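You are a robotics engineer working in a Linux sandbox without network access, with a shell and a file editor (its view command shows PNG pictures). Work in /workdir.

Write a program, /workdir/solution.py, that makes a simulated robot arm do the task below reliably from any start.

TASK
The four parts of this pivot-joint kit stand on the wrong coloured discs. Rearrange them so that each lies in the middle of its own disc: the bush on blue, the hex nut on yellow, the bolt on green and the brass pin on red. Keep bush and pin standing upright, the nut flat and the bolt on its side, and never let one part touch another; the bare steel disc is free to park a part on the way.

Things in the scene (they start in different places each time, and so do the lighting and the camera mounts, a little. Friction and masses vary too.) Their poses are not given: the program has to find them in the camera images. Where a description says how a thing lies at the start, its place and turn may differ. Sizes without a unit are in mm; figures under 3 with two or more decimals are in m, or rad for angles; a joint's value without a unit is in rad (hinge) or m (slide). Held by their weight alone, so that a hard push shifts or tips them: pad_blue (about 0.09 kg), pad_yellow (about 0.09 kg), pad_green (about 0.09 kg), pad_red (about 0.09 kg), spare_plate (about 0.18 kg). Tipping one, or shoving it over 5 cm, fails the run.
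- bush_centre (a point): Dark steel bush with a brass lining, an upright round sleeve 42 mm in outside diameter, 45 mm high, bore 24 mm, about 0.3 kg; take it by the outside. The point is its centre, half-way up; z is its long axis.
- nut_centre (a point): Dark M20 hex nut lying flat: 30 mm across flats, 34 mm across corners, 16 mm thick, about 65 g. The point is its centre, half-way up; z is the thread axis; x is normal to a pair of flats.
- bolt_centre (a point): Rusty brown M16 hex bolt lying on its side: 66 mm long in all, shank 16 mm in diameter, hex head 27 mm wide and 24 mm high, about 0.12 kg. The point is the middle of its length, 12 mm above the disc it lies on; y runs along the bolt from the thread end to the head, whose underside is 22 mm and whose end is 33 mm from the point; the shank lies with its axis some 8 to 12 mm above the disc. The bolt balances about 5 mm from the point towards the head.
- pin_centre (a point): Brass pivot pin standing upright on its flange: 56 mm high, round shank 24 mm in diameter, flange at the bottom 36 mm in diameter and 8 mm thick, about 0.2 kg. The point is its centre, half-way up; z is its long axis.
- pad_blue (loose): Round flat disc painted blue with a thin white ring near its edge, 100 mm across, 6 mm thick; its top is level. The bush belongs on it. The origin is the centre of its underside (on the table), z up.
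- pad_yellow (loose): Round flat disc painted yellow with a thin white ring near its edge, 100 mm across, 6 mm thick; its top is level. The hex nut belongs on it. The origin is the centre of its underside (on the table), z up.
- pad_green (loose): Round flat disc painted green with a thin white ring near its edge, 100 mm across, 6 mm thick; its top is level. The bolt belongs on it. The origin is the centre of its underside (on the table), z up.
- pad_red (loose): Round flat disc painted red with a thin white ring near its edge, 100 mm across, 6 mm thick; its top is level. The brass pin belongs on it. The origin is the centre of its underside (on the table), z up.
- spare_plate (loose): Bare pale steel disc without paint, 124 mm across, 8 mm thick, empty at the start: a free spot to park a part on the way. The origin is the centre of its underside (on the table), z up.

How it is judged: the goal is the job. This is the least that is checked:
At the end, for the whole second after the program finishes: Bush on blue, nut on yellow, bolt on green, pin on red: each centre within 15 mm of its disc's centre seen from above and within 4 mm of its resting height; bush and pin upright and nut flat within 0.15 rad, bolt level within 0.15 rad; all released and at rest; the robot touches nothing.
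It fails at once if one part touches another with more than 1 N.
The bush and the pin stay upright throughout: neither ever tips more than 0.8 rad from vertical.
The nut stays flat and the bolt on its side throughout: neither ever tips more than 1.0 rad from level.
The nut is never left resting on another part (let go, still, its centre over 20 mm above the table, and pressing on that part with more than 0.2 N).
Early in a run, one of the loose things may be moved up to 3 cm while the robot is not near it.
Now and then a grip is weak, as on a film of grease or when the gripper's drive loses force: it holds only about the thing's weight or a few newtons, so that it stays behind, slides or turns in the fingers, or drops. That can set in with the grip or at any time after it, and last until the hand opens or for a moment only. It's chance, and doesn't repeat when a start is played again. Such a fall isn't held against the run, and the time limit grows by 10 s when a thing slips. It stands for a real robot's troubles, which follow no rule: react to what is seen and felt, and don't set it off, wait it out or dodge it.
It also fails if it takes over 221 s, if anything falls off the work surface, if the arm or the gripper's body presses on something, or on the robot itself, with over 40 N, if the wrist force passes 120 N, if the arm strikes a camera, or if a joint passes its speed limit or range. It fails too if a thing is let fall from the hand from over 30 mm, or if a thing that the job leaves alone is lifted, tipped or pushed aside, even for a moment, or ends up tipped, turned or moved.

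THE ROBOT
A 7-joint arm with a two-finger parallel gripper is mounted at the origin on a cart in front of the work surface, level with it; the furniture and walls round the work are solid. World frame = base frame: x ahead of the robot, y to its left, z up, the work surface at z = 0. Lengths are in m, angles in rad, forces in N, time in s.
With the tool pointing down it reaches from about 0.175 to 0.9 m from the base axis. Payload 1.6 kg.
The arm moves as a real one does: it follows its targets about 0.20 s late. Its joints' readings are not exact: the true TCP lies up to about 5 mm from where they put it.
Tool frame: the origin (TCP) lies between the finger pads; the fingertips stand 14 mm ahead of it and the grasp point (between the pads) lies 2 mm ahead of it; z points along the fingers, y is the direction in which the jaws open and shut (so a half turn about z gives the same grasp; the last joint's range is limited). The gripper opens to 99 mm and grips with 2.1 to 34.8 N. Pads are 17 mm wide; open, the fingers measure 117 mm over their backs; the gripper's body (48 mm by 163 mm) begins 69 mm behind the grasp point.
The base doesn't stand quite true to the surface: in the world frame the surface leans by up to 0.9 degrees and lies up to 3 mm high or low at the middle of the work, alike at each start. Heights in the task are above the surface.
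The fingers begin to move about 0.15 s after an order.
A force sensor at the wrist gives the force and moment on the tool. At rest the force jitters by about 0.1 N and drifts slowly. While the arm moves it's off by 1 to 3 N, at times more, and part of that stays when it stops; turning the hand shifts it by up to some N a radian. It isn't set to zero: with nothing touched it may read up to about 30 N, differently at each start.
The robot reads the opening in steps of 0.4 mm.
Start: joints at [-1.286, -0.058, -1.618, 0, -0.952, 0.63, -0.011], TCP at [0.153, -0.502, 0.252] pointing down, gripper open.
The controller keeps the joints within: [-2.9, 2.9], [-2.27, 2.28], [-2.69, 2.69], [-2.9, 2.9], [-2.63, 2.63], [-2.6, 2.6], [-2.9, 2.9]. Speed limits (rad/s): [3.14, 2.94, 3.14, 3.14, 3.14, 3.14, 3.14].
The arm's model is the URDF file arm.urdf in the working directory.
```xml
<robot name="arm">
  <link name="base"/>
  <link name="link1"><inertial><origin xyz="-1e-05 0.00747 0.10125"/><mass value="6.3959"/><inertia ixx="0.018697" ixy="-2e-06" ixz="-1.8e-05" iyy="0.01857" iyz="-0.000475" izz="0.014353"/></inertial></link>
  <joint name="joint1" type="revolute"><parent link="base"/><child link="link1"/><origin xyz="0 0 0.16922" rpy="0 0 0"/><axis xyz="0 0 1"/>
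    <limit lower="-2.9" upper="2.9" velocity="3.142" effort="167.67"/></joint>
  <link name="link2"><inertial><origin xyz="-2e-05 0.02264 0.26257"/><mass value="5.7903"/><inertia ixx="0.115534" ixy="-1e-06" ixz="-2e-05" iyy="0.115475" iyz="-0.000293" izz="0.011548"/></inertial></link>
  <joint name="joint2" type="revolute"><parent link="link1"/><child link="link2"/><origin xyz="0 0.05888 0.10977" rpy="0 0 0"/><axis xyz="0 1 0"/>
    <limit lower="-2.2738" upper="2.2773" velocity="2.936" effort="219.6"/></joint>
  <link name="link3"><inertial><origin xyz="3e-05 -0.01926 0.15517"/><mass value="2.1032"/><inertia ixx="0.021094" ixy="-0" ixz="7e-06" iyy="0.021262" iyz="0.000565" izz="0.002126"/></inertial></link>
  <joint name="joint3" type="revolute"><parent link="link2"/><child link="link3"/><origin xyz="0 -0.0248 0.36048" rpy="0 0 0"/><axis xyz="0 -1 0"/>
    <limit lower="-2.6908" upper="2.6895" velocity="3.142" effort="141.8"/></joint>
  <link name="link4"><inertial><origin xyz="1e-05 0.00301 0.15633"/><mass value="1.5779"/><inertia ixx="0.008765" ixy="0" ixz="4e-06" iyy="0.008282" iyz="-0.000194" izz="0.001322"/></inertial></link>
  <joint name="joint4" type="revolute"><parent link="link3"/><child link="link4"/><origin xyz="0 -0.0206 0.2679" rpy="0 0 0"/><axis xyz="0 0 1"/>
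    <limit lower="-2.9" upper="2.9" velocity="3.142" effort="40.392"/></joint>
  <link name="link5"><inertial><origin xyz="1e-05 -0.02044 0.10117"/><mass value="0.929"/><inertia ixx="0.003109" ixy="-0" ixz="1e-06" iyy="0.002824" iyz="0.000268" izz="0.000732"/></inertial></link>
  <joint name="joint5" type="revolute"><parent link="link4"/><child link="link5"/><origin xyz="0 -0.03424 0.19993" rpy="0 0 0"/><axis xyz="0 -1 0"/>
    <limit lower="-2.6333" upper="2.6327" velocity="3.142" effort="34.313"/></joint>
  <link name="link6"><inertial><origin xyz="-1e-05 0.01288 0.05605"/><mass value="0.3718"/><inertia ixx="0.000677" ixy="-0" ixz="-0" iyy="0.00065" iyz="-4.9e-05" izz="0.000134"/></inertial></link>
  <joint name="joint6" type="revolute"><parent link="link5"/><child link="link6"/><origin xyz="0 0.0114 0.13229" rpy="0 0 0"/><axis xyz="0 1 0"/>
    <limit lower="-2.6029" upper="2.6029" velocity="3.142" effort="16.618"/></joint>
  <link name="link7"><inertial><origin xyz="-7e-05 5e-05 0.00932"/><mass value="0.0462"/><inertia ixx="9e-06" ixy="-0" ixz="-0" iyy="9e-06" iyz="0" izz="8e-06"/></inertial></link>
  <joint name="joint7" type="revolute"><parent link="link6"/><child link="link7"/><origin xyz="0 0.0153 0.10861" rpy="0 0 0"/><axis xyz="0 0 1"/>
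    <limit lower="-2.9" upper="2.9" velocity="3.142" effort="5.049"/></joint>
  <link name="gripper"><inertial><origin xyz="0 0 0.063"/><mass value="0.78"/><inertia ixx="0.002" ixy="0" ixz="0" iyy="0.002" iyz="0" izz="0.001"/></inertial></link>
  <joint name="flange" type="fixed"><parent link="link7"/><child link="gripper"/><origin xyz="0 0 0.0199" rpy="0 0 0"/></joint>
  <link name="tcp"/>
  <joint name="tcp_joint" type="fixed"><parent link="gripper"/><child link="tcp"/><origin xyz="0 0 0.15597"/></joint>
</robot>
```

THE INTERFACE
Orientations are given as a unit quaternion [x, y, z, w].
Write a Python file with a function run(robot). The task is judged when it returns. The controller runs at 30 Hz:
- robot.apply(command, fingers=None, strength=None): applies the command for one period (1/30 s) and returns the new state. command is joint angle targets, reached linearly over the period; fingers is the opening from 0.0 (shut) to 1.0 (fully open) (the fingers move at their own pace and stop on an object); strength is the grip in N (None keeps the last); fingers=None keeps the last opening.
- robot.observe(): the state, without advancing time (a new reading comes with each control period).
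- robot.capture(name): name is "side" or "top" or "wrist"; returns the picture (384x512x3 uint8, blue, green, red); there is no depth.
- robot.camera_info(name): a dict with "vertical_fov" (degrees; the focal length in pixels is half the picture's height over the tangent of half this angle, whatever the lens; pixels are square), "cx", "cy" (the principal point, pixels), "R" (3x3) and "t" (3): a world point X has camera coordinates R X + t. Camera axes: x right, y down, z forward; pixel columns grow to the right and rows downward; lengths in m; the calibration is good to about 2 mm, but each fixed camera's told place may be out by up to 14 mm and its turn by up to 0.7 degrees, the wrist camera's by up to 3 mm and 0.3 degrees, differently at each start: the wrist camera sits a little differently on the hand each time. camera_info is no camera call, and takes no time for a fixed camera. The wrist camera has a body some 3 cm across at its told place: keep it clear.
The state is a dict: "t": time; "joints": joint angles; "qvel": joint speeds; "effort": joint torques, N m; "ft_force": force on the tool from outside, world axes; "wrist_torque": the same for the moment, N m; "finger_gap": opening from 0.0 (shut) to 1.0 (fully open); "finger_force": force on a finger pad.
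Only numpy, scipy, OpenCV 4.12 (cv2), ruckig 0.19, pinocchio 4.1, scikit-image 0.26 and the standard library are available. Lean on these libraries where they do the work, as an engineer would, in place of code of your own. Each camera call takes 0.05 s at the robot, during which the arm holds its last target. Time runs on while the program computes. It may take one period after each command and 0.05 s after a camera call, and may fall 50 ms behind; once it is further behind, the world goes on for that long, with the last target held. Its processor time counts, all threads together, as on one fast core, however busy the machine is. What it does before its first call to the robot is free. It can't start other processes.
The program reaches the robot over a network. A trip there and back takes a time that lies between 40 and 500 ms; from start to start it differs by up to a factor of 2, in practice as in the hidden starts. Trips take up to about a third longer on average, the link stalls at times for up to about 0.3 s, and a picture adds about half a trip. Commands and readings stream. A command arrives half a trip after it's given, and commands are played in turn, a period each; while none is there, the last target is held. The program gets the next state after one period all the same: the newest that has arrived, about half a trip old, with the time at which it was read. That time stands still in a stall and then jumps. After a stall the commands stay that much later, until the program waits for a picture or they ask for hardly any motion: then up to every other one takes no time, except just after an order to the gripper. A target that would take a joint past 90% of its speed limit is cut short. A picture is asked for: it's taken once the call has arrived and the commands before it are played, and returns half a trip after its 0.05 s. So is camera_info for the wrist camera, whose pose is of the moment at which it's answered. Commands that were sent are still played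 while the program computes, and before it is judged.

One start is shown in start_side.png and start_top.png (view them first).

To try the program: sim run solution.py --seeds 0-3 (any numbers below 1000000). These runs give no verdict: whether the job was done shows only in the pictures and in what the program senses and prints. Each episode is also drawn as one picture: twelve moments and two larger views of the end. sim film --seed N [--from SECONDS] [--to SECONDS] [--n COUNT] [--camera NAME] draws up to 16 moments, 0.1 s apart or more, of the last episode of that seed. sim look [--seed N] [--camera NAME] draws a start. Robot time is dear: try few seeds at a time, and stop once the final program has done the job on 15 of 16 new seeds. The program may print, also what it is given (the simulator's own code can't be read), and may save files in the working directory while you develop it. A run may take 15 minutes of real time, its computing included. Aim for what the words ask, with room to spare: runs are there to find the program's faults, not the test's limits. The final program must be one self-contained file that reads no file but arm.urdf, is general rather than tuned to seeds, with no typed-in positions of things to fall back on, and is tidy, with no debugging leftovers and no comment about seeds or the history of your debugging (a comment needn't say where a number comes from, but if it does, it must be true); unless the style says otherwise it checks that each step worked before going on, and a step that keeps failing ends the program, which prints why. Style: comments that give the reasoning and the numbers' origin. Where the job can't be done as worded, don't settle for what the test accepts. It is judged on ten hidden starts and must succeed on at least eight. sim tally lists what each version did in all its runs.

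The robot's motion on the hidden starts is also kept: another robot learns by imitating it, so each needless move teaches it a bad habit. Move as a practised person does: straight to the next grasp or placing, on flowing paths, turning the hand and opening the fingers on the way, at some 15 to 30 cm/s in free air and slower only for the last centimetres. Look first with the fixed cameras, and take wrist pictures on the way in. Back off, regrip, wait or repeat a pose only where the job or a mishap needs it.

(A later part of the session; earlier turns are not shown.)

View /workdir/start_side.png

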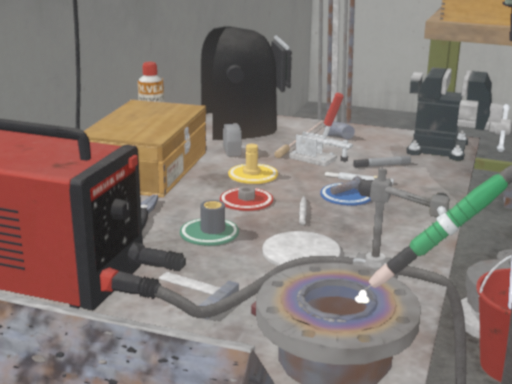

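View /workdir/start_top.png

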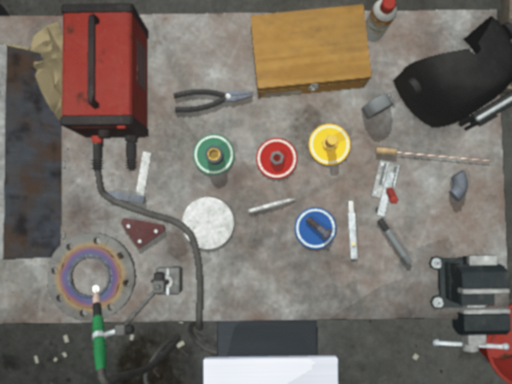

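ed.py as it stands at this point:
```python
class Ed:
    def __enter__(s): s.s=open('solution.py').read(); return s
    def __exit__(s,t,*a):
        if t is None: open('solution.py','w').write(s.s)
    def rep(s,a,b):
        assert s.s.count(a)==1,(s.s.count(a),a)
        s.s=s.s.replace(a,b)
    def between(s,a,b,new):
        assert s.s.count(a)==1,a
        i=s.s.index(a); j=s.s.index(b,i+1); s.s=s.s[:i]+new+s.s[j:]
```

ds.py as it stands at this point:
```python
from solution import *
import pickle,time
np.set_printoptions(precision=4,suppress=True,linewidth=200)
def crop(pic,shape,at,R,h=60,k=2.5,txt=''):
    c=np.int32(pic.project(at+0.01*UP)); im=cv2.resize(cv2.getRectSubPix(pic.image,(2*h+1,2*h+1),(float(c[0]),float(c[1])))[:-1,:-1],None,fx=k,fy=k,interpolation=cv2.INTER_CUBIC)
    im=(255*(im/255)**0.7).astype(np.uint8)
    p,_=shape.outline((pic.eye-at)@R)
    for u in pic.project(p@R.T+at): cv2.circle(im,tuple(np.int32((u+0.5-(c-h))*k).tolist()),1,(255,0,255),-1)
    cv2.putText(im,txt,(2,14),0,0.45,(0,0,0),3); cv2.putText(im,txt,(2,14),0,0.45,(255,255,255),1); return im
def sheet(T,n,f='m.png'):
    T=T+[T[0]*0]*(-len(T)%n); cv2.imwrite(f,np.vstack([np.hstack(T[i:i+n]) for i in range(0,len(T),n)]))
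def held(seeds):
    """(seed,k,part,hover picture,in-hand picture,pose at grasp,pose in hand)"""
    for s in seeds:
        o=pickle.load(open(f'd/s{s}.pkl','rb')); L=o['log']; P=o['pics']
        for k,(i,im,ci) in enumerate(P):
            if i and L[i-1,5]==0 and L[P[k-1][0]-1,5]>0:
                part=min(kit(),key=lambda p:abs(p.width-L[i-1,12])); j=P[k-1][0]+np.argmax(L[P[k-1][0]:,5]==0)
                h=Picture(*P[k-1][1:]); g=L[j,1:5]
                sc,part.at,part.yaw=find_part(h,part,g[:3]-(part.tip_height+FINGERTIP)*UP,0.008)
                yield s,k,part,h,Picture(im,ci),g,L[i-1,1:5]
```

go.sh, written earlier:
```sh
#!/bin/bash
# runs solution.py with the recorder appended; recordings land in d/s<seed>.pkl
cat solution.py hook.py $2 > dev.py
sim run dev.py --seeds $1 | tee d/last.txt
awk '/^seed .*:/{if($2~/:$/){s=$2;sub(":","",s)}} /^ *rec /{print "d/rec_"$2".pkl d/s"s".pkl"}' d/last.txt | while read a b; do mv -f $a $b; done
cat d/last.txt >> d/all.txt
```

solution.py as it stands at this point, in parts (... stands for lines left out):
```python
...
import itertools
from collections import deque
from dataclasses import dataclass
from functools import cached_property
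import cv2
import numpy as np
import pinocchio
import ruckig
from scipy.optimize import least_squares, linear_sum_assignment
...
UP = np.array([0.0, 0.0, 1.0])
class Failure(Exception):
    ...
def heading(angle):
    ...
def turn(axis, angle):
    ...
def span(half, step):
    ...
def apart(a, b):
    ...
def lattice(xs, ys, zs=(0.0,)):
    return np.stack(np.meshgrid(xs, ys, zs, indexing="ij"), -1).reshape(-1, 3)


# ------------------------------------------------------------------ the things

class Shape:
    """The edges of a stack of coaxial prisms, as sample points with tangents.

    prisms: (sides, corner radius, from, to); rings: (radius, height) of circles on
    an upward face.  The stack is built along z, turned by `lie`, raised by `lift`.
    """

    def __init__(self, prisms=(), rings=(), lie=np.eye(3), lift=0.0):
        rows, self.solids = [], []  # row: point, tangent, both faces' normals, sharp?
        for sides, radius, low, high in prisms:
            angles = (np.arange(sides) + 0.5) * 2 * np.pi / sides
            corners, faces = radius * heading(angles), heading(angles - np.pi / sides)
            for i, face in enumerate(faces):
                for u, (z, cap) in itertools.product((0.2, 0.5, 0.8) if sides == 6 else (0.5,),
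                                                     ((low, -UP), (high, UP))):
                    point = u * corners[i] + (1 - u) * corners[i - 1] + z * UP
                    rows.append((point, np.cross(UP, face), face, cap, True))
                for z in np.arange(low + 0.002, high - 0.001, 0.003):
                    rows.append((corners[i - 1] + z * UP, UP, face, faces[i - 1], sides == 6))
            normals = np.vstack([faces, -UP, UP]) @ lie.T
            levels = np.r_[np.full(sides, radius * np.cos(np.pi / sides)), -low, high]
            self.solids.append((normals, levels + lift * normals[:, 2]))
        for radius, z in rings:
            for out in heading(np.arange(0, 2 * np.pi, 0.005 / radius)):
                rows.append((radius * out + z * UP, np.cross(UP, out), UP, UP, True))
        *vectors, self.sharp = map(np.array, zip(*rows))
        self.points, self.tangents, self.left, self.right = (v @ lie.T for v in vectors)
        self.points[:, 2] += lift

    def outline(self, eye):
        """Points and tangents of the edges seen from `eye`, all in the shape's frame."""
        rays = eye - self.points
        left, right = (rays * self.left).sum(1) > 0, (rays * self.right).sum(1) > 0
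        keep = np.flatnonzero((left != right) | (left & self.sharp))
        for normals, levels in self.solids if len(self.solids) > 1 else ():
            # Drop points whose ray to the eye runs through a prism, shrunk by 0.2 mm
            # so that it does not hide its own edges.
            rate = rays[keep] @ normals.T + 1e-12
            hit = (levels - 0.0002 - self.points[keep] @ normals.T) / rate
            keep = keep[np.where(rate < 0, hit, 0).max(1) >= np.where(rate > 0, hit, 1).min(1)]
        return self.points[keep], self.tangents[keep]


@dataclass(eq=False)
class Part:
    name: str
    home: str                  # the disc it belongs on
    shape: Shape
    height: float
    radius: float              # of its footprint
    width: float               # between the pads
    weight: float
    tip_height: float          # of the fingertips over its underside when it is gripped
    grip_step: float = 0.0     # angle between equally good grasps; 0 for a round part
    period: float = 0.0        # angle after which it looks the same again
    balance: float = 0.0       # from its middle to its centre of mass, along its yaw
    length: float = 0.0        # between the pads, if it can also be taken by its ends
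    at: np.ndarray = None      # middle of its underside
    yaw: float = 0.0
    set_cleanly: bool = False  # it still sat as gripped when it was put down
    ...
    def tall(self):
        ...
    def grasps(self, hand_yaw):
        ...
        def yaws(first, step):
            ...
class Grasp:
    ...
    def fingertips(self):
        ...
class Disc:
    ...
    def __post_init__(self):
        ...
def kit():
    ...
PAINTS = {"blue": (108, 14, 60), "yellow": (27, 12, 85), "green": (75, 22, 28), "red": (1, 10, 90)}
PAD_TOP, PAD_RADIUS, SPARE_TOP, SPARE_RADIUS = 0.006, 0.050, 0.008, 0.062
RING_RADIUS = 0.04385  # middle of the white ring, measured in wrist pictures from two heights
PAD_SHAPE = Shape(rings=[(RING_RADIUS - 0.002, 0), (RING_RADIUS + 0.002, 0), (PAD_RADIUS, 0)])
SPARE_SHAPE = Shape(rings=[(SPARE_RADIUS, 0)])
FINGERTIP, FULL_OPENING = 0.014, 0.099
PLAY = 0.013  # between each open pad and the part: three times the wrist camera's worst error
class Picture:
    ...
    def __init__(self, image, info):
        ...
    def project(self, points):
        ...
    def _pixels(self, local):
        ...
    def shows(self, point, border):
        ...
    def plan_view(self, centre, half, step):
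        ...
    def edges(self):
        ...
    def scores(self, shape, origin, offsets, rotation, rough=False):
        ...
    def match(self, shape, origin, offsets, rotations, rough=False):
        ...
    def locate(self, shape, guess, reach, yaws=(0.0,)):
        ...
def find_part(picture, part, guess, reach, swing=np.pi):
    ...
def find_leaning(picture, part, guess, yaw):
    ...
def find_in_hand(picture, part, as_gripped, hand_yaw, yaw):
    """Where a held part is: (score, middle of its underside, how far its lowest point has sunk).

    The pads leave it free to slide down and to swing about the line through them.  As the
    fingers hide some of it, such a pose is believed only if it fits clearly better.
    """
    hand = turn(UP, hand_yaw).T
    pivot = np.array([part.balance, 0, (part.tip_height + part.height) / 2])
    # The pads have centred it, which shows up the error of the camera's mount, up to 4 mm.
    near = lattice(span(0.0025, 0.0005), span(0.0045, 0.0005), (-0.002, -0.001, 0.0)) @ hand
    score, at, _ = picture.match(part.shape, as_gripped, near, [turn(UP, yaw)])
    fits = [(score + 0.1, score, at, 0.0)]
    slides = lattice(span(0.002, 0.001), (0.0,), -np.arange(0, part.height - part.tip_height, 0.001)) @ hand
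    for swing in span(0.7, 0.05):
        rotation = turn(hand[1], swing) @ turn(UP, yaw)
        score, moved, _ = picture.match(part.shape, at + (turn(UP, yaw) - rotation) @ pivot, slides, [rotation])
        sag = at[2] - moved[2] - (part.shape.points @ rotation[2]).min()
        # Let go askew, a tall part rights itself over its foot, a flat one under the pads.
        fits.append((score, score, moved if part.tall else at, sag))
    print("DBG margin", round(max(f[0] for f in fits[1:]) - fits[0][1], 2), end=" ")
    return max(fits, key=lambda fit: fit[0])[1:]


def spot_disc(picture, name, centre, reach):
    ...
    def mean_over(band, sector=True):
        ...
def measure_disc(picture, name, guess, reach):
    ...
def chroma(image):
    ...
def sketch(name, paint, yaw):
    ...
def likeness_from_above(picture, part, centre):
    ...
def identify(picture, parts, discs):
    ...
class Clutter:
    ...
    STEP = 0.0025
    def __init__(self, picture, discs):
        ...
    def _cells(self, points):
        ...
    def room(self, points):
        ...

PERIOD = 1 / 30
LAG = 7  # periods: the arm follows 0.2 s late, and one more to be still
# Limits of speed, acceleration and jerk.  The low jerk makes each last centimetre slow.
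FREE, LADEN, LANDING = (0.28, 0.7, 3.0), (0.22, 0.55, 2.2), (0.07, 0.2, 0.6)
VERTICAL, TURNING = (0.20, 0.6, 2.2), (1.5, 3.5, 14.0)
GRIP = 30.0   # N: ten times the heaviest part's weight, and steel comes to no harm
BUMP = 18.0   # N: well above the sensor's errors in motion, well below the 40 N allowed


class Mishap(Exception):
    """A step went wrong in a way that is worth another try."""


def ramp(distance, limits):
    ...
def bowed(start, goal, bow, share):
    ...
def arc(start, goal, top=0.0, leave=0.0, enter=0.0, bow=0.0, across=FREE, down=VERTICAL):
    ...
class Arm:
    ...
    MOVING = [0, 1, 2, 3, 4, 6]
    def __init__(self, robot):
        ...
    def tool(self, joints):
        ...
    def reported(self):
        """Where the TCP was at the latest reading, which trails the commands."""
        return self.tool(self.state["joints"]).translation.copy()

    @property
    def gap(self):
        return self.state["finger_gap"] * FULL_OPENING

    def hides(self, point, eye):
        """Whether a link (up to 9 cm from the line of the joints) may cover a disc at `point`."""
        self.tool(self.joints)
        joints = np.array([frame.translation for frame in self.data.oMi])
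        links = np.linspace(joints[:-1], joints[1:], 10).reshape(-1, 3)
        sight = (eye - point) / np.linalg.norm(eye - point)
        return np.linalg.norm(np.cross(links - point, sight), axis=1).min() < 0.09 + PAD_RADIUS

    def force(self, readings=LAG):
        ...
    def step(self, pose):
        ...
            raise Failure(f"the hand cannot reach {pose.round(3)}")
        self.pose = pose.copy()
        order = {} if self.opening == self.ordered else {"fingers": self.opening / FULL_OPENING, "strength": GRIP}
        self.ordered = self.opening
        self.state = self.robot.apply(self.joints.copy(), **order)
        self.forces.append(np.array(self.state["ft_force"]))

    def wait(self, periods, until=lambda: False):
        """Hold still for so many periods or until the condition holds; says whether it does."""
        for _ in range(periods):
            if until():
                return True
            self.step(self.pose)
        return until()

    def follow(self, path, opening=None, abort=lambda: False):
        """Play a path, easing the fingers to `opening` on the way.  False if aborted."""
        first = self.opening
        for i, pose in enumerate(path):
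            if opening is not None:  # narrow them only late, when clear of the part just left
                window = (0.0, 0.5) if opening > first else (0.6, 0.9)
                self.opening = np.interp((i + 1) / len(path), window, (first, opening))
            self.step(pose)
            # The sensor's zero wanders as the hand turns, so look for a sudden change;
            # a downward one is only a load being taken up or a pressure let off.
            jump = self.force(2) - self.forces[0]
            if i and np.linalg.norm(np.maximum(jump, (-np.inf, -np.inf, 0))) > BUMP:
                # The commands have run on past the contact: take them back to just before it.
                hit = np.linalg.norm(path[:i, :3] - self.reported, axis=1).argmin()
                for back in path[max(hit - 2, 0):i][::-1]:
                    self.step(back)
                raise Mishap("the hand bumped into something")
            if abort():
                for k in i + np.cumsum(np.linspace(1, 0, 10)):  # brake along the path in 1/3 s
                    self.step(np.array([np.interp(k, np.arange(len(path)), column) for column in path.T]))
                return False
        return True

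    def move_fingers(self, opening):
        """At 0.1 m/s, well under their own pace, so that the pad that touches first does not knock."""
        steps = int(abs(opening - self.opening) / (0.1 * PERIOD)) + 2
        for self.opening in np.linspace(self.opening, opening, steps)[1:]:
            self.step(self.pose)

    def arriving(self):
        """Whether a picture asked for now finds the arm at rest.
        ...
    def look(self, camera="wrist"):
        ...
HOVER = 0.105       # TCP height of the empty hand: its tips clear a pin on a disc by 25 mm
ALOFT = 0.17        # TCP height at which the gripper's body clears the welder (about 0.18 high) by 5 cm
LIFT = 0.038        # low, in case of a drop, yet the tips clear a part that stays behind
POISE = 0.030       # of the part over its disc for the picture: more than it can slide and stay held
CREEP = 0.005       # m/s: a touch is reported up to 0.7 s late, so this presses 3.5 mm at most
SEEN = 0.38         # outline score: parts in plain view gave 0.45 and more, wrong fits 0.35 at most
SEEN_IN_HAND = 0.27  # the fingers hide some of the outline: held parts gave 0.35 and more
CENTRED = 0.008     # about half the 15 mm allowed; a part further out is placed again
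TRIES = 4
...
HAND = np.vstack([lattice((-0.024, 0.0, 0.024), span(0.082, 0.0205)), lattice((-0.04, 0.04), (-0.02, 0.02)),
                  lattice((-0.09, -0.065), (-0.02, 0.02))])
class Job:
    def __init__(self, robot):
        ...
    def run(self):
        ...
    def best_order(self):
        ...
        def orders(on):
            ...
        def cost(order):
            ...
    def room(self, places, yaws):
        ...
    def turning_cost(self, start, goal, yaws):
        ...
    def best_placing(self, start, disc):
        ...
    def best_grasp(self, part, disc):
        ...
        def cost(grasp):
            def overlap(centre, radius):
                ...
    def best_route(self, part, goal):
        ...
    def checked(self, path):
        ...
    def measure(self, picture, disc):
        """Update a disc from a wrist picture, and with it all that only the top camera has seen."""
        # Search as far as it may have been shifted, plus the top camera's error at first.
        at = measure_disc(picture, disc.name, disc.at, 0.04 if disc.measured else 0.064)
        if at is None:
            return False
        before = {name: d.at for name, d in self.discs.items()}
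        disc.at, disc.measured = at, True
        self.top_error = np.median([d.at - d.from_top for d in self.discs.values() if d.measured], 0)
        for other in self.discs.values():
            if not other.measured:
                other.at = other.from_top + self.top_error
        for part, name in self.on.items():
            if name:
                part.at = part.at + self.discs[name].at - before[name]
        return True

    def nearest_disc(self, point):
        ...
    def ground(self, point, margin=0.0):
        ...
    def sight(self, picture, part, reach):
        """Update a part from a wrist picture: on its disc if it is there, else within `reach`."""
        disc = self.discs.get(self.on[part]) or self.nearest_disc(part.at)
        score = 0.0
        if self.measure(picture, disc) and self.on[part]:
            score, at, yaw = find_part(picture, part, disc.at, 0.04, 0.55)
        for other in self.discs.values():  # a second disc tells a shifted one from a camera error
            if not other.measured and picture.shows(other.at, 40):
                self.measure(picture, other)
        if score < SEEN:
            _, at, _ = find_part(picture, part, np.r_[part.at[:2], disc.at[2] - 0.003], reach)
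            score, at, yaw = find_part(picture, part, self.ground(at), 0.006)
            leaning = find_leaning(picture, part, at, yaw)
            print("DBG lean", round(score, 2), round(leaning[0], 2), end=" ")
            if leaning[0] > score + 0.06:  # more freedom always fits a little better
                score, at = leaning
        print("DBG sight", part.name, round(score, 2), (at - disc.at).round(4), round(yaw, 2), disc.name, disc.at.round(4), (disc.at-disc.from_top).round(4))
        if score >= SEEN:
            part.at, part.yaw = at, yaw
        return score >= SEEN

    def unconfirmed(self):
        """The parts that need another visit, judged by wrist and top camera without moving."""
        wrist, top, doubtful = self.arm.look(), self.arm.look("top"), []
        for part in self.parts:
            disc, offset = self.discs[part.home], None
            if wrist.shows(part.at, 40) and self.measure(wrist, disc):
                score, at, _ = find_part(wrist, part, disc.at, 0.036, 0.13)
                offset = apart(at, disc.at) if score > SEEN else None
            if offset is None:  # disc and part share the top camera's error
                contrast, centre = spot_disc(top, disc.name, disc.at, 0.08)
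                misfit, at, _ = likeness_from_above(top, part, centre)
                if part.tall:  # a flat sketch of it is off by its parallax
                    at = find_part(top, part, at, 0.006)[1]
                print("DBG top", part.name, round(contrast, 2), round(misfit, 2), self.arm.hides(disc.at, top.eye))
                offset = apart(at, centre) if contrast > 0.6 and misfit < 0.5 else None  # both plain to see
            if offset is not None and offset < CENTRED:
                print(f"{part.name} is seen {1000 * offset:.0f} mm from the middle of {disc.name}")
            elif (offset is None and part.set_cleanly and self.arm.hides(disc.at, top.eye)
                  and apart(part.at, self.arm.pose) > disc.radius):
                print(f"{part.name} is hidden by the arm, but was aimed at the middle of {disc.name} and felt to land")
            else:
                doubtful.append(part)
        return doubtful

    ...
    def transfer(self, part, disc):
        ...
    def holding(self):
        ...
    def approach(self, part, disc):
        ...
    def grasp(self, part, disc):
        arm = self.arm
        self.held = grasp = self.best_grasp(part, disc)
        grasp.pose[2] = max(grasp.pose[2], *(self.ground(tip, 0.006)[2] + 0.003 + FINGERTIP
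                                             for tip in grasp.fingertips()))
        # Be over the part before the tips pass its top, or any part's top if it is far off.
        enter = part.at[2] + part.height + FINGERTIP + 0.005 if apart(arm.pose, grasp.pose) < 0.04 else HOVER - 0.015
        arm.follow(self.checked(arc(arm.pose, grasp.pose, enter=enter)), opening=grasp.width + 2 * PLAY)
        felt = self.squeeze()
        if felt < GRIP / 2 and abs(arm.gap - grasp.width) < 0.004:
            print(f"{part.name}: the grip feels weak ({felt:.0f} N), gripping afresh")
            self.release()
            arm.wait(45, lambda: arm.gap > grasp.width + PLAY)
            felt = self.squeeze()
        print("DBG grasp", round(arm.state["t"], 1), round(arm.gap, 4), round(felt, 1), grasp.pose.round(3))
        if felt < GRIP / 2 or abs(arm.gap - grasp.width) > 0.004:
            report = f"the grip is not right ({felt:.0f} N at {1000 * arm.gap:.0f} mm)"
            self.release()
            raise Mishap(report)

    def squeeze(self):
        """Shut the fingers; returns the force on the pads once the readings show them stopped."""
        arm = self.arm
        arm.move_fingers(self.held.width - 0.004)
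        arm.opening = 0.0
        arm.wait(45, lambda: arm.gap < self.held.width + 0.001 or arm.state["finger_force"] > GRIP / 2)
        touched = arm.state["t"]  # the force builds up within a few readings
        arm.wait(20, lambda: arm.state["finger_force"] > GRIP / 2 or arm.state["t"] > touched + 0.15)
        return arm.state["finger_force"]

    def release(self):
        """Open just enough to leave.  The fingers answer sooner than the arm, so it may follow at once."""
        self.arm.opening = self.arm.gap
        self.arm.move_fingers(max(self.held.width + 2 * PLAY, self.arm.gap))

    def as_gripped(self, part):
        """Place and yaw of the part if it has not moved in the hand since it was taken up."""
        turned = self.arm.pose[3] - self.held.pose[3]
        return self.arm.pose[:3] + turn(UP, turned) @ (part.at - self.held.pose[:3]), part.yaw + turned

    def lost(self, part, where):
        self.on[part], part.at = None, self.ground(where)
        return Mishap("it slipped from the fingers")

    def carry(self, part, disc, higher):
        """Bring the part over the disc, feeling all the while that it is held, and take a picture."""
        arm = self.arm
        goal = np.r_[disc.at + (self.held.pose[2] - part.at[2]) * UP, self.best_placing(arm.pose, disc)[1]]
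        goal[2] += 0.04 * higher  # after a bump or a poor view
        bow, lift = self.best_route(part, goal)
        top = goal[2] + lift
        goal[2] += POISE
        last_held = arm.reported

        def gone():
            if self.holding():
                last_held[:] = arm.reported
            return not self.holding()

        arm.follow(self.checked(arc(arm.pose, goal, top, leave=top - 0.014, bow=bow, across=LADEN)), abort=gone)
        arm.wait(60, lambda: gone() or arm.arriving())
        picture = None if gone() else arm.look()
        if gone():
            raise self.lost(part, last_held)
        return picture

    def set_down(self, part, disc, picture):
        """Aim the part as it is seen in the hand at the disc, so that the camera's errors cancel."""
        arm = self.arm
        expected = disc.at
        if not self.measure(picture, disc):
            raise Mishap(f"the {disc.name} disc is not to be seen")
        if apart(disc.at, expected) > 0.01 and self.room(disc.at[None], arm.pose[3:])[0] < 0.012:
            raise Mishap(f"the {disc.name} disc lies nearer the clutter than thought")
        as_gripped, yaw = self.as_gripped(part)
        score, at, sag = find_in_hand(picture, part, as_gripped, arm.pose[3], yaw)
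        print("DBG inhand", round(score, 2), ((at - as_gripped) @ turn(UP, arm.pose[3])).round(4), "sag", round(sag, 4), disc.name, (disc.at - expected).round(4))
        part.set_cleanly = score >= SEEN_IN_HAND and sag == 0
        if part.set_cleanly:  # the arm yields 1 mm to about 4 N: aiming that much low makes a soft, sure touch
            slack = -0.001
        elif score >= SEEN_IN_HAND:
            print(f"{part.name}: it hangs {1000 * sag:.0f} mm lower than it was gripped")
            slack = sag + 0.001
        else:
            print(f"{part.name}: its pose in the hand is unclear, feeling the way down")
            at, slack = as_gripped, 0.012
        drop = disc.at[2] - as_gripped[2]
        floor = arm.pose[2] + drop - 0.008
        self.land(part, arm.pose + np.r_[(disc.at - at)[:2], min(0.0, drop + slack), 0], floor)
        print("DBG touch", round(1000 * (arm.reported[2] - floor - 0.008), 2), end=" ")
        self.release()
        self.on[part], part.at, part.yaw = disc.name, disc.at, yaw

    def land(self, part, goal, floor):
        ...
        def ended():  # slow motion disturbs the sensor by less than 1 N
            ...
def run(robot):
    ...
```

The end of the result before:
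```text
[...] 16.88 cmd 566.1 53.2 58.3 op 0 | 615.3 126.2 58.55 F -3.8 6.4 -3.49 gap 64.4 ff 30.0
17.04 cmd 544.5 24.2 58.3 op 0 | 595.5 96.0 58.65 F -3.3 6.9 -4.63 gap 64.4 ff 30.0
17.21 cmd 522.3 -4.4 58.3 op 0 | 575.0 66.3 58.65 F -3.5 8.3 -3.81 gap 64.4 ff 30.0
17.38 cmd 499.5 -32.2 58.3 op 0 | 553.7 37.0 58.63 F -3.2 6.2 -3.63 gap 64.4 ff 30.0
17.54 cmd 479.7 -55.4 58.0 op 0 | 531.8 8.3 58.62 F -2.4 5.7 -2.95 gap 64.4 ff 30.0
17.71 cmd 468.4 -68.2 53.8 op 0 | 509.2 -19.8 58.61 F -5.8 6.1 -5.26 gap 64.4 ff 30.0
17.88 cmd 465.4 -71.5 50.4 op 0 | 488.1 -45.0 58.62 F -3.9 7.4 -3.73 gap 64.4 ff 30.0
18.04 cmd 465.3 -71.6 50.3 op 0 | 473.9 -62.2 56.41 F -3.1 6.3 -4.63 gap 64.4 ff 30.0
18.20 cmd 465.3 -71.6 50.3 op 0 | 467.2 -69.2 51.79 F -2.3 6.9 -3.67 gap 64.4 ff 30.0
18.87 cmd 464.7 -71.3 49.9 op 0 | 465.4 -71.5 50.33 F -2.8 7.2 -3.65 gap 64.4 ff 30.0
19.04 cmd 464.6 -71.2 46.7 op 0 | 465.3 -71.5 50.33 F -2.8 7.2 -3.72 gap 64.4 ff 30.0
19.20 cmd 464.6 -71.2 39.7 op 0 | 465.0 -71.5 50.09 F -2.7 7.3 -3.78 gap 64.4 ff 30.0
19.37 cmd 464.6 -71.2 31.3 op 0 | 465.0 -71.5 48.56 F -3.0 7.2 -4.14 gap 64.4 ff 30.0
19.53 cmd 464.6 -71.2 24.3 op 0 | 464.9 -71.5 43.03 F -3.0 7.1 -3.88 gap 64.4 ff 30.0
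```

```bash
cd /workdir; python - <<'E'
from ed import Ed
with Ed() as e:
    e.between('        felt = self.squeeze()\n        if felt < GRIP / 2 and','    def release(self)','''        self.squeeze()
        if arm.grip < WEAK and abs(arm.gap - grasp.width) < 0.004:
            self.regrip(part)
        print("DBG grasp", round(arm.state["t"], 1), round(arm.gap, 4), round(arm.grip, 1), grasp.pose.round(3))
        if arm.grip < WEAK or abs(arm.gap - grasp.width) > 0.004:
            report = f"the grip is not right ({arm.grip:.0f} N at {1000 * arm.gap:.0f} mm)"
            self.release()
            raise Mishap(report)
        part.slipped = False

    def squeeze(self):
        """Shut the fingers and wait until the readings show them stopped."""
        arm = self.arm
        arm.move_fingers(self.held.width - 0.004)
        arm.opening = 0.0
        arm.wait(45, lambda: arm.gap < self.held.width + 0.001 or arm.grip > WEAK)
        touched = arm.state["t"]  # the force builds up within a few readings
        arm.wait(20, lambda: arm.grip > WEAK or arm.state["t"] > touched + 0.15)

    def regrip(self, part):
        print(f"{part.name}: the grip feels weak ({self.arm.grip:.0f} N), gripping afresh")
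        self.release()
        self.arm.wait(45, lambda: self.arm.gap > self.held.width + 0.004)
        self.squeeze()

''')
    e.rep('''    def hides(self''','''    @property
    def grip(self):
        return self.state["finger_force"]

    def hides(self''')
    e.rep('''BUMP = 18.0 ''','''WEAK = 22.0   # N: a sound grip stays within about 1 N of what was ordered
BUMP = 18.0 ''')
    e.between('        last_held = arm.reported\n','        arm.wait(60, lambda: gone()','''        path = self.checked(arc(arm.pose, goal, top, leave=top - 0.014, bow=bow, across=LADEN))
        last_held = arm.reported

        def gone():
            part.slipped |= arm.grip < WEAK
            if self.holding():
                last_held[:] = arm.reported
            return not self.holding()

        arm.follow(path if higher else self.lift_off(part, path), abort=gone)
''')
    e.rep('''    def carry(self''','''    def lift_off(self, part, path):
        """Play the first 4 mm of a carry and return the rest.

        If the grip is felt to fail this early, the part is still between the pads and can be regripped.
        """
        count = np.argmax(path[:, 2] > path[0, 2] + 0.004)
        for i in range(count):
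            self.arm.step(path[i])
            if self.arm.grip < WEAK:
                for pose in path[:i][::-1]:
                    self.arm.step(pose)
                self.regrip(part)
                return path
        return path[count:]

    def carry(self''')
    e.rep("    set_cleanly: bool = False  # it still sat as gripped when it was put down","    slipped: bool = False      # it may have moved in the hand during its latest carry")
    e.rep("offset is None and part.set_cleanly and","offset is None and not part.slipped and")
    e.between('        part.set_cleanly = score','        drop = disc.at[2]','''        if score < SEEN_IN_HAND:  # its pose is unclear: allow for half the longest slide
            at, sag = as_gripped, 0.012
        elif part.slipped:  # felt, though a slide of a few mm hardly shows
            sag = max(sag, 0.004)
        if sag > 0:
            print(f"{part.name}: it may have slid in the fingers, allowing {1000 * sag:.0f} mm")
            part.slipped = True
''')
    e.rep('''        self.land(part, arm.pose + np.r_[(disc.at - at)[:2], min(0.0, drop + slack), 0], floor)
''','''        # The arm yields 1 mm to about 4 N, so aiming that much low makes a soft but sure touch.
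        self.land(part, arm.pose + np.r_[(disc.at - at)[:2], min(0.0, drop + sag - 0.001), 0], floor)
''')
    e.rep("        sag = at[2] - moved[2] - (part.shape.points @ rotation[2]).min()","        sag = max(0.0, as_gripped[2] - moved[2] - (part.shape.points @ rotation[2]).min())")
    e.between('            leaning = find_leaning','        print("DBG sight"','''            leaning_score, leaning_at = find_leaning(picture, part, at, yaw)
            print("DBG lean", round(score, 2), round(leaning_score, 2), end=" ")
            if leaning_score - 0.06 > score:  # more freedom always fits a little better
                score, at = leaning_score - 0.06, leaning_at
''')
    e.rep("if offset is not None and offset < CENTRED:","if offset is not None and offset < CENTRED + 0.002:  # give or take a pixel from above")
    e.rep('''    def wait(self, periods, until=lambda: False):
        """Hold still for so many periods or until the condition holds; says whether it does."""
        for _ in range(periods):
            if until():
                return True
            self.step(self.pose)
        return until()
''','''    def wait(self, periods, until):
        """Hold still until the condition holds, for so many periods at most."""
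        for _ in range(periods):
            if until():
                return
            self.step(self.pose)
''')
    e.rep('''                return False
        return True

    def move_fingers''','''                return

    def move_fingers''')
    e.rep("on the way.  False if aborted.","on the way; stop early if `abort` says so.")
E
cat > t11.py <<'E'
import ds,pickle,numpy as np,re
src=open('solution.py').read()
a=pickle.load(open('d/s71.pkl','rb'))['pics']
for eps in (0.03,0.02,0.014):
    G={'__name__':'ds'}; exec(src.replace('0.03 ** 2',f'{eps} ** 2'),G); P=G['kit']()
    pic=G['Picture'](*a[2][1:]); print(eps,'true nut',round(G['find_part'](pic,P[1],np.array([.52,.05,-.004]),.07)[0],2),end=' false: ')
    for k in (2,-2,-1):
        pic=G['Picture'](*a[k][1:]); print([round(G['find_part'](pic,p,np.array([.52,.17,-.004]),.07)[0],2) for p in P],end=' ')
    print()
E
python t11.py; sed -i '/^LIFT,POISE/d' inject.py; ./go.sh 71 inject.py | cut -c1-190
```

```text
0.03 true nut 0.43 false: [0.23, 0.27, 0.27, 0.19] [0.18, 0.24, 0.29, 0.22] [0.18, 0.29, 0.29, 0.17] 
0.02 true nut 0.48 false: [0.23, 0.29, 0.27, 0.19] [0.19, 0.26, 0.3, 0.23] [0.18, 0.29, 0.31, 0.17] 
0.014 true nut 0.51 false: [0.23, 0.29, 0.27, 0.19] [0.19, 0.24, 0.3, 0.24] [0.2, 0.3, 0.32, 0.17] 
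seed 71: ran (44.05 s, 1.15 s of it while the program computed)
  peaks (forces smoothed over 0.04 s; joint_speed as a share of its limit): {'wrist_N': 8.44, 'joint_speed': 0.24}
  printed:
    rec 5bef20
    DBG room 0.203; DBG sight nut 0.65 [ 0.0036 -0.004   0.    ] 0.49 red [0.4302 0.1043 0.0017] [-0.0123  0.0159 -0.0043]
    DBG room 0.207; DBG grasp 6.5 0.0294 30.0 [0.434 0.1   0.02  2.584]
    DBG room 0.061; nut at 8.6 s: it slipped from the fingers
    DBG room 0.075; DBG lean 0.43 0.4 DBG sight nut 0.43 [-0.1181 -0.0298 -0.0083] 0.52 yellow [0.6348 0.0744 0.004 ] [ 0.0107 -0.0012 -0.002 ]
    DBG room 0.155; DBG grasp 12.4 0.0294 29.9 [0.517 0.045 0.015 2.614]
    DBG room 0.06; DBG margin 0.0 DBG inhand 0.49 [0. 0. 0.] sag 0.0 spare [ 0.0257 -0.0218 -0.    ]
    DBG touch -0.8 nut set on spare at 17.7 s
    DBG room 0.033; DBG sight pin 0.68 [0.0004 0.0012 0.    ] 0.0 blue [0.6201 0.2099 0.0038] [ 0.0104  0.0015 -0.0022]
    DBG room 0.03; DBG grasp 22.8 0.0236 30.0 [0.62  0.211 0.048 2.876]
    DBG room 0.034; pin at 24.8 s: it slipped from the fingers
    DBG room 0.129; DBG lean 0.65 0.53 DBG sight pin 0.65 [-0.0754 -0.0377 -0.006 ] 0.0 blue [0.6216 0.2089 0.0039] [ 0.0119  0.0005 -0.0021]
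    DBG room 0.117; DBG grasp 28.5 0.0236 30.0 [0.546 0.171 0.042 2.876]
    DBG room 0.117; DBG margin 0.0 DBG inhand 0.64 [ 0.0005 -0.     -0.001 ] sag 0.0 red [ 0.0002 -0.001   0.0012]
    DBG touch 0.6 pin set on red at 32.6 s
    DBG room 0.166; DBG sight bush 0.73 [0.002  0.0044 0.    ] 0.0 green [ 0.5282 -0.0789  0.0025] [ 0.0093 -0.0017 -0.0035]
    DBG room 0.164; DBG grasp 36.9 0.0416 30.0 [ 0.53  -0.075  0.037  2.876]
    DBG room 0.035; bush at 38.8 s: it slipped from the fingers
    DBG room 0.137; DBG lean 0.24 0.28 DBG sight bush 0.24 [-0.0001  0.0256  0.    ] 0.0 green [ 0.5269 -0.0771  0.0031] [ 0.008   0.0001 -0.0029]
    DBG room 0.162; DBG lean 0.3 0.37 DBG sight bush 0.31 [-0.0914  0.1467  0.0032] 0.0 green [ 0.5269 -0.077   0.0027] [ 0.008   0.0002 -0.0033]
    Stopped: the bush is not to be seen, or has fallen over.
seed 71 drawn, picture: /workdir/pics/film_19_71.png
1 run
```

```bash
cd /workdir; p=$(sim film --seed 71 --from 38.1 --to 39.3 --n 12 --camera wrist | awk '{print $2}'); python - $p <<'E'
from ds import *
import sys
a=pickle.load(open('d/s71.pkl','rb'))['pics']; f=cv2.imread(sys.argv[1])
cv2.imwrite('m.png',np.vstack([f,cv2.resize(np.hstack([a[-2][1],a[-1][1]]),(f.shape[1],f.shape[1]*384//1024))]))
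E
```

View /workdir/m.png

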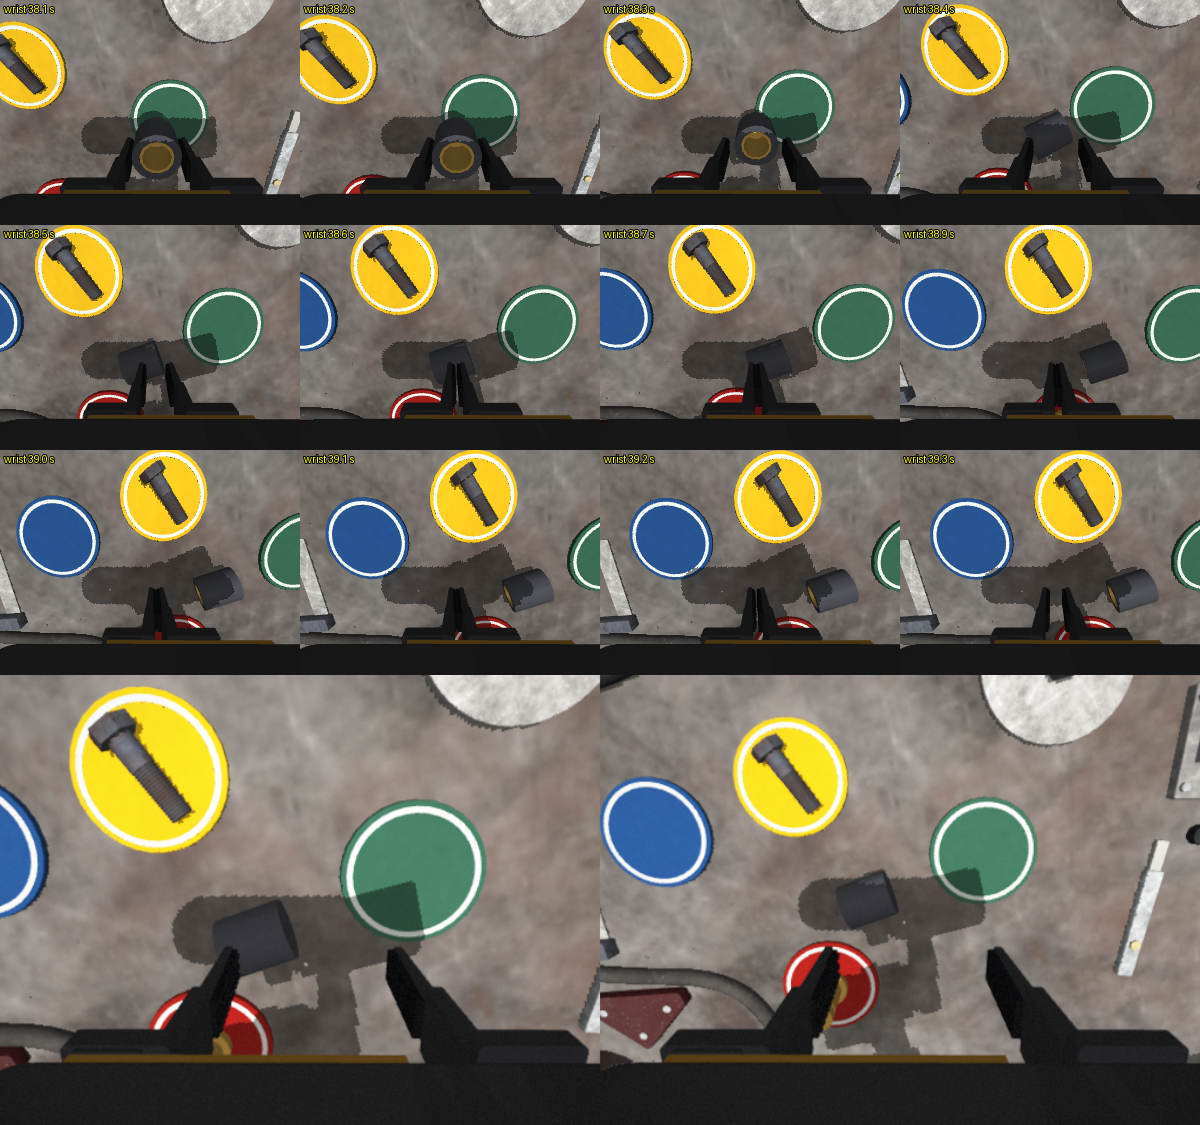

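```bash
cd /workdir; sed -i 's/0.03 \*\* 2/0.018 ** 2/' solution.py; sed -i 's/_done=set()/_done={"nut","pin"}/; s/bush=.045/bush=.085/; s/bolt=.08/bolt=.045/' inject.py; ./go.sh 81 inject.py | cut -c1-190
```

```text
seed 81: ran (78.37 s, 1.8 s of it while the program computed)
  peaks (forces smoothed over 0.04 s; joint_speed as a share of its limit): {'wrist_N': 10.94, 'joint_speed': 0.55}
  printed:
    rec fff9f5
    DBG room 0.028; DBG sight nut 0.7 [0.006  0.0024 0.    ] -0.07 red [ 0.654  -0.1378  0.0044] [-0.0014  0.0221 -0.0016]
    DBG room 0.025; DBG grasp 7.1 0.0294 30.0 [ 0.66  -0.135  0.023  2.024]
    DBG room 0.025; DBG margin 0.0 DBG inhand 0.51 [-0.0005  0.0015  0.    ] sag 0.0 spare [ 0.0414 -0.043   0.0011]
    DBG touch -0.08 nut set on spare at 12.9 s
    DBG room 0.081; DBG sight pin 0.64 [0.0004 0.0028 0.    ] 0.0 yellow [ 0.4432 -0.067   0.0044] [ 0.0195 -0.0023 -0.0016]
    DBG room 0.256; DBG grasp 17.9 0.0236 30.0 [ 0.444 -0.064  0.048  2.024]
    DBG room 0.053; DBG margin 0.0 DBG inhand 0.62 [ 0.001  0.002 -0.001] sag 0.0 red [-0.0001 -0.0006  0.0005]
    DBG touch 1.13 pin set on red at 22.8 s
    DBG room 0.045; DBG sight nut 0.61 [-0.0004 -0.0004  0.    ] -0.07 spare [0.6457 0.1104 0.0082] [ 0.0405 -0.0203  0.0002]
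    DBG room 0.079; DBG grasp 27.8 0.029 30.0 [0.645 0.11  0.027 2.024]
    DBG room 0.079; DBG margin 0.0 DBG inhand 0.57 [ 0.0005  0.0015 -0.002 ] sag 0.0 yellow [0.0001 0.0001 0.0006]
    DBG touch 0.18 nut set on yellow at 33.0 s
    DBG room 0.151; DBG sight bolt 0.63 [ 0.0044 -0.0012  0.    ] 1.11 blue [0.4502 0.1471 0.0047] [ 0.0164 -0.0002 -0.0013]
    DBG room 0.151; DBG grasp 37.8 0.0153 30.2 [0.457 0.15  0.023 1.107]
    DBG room 0.077; bolt at 39.9 s: it slipped from the fingers
    DBG room 0.077; DBG lean 0.51 0.56 DBG sight bolt 0.51 [ 0.0734 -0.012  -0.006 ] 1.63 blue [0.4501 0.1484 0.0055] [ 0.0163  0.0011 -0.0005]
    DBG room 0.15; DBG grasp 44.9 0.0137 29.8 [0.523 0.141 0.022 1.627]
    DBG room 0.09; DBG margin 0.0 DBG inhand 0.39 [-0.0015  0.0015 -0.001 ] sag 0.0 spare [-0.0005  0.0001 -0.0006]
    DBG touch 1.14 bolt set on spare at 49.5 s
    DBG room 0.062; DBG sight bush 0.72 [-0.0048 -0.0016  0.    ] 0.0 green [ 0.6306 -0.0111  0.0057] [ 0.018  -0.0019 -0.0003]
    DBG room 0.072; DBG grasp 53.9 0.0416 30.0 [ 0.626 -0.013  0.041  1.627]
    DBG room 0.072; bush at 56.1 s: it slipped from the fingers
    DBG room 0.145; DBG lean 0.69 0.48 DBG sight bush 0.69 [-0.1141 -0.055  -0.008 ] 0.0 spare [0.6456 0.1089 0.0077] [ 0.0405 -0.0218 -0.0003]
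    DBG room 0.16; DBG grasp 60.3 0.0416 30.0 [0.532 0.054 0.035 1.627]
    DBG room 0.145; DBG margin 0.0 DBG inhand 0.7 [ 0.001   0.0015 -0.002 ] sag 0.0 blue [ 0.0007 -0.0021 -0.0006]
    DBG touch 1.15 bush set on blue at 64.8 s
    DBG room 0.092; DBG sight bolt 0.57 [ 0.0008 -0.0004  0.    ] 1.63 spare [0.6448 0.1104 0.0074] [ 0.0396 -0.0203 -0.0006]
    DBG room 0.092; DBG grasp 69.6 0.0153 30.1 [0.645 0.115 0.025 1.627]
    DBG room 0.06; DBG margin 0.0 DBG inhand 0.47 [ 0.001  0.002 -0.001] sag 0.0 green [-0.      0.0002 -0.0001]
    DBG touch 0.12 bolt set on green at 74.2 s
    DBG top bush 0.92 0.07 True
    bush is seen 2 mm from the middle of blue
    DBG top nut 0.89 0.6 True
    nut is hidden by the arm, but was aimed at the middle of yellow and felt to land
    bolt is seen 1 mm from the middle of green
    DBG top pin 0.55 0.53 True
    pin is hidden by the arm, but was aimed at the middle of red and felt to land
    Done: each part is in the middle of its own disc.
seed 81 drawn, picture: /workdir/pics/film_20_81.png
1 run
```

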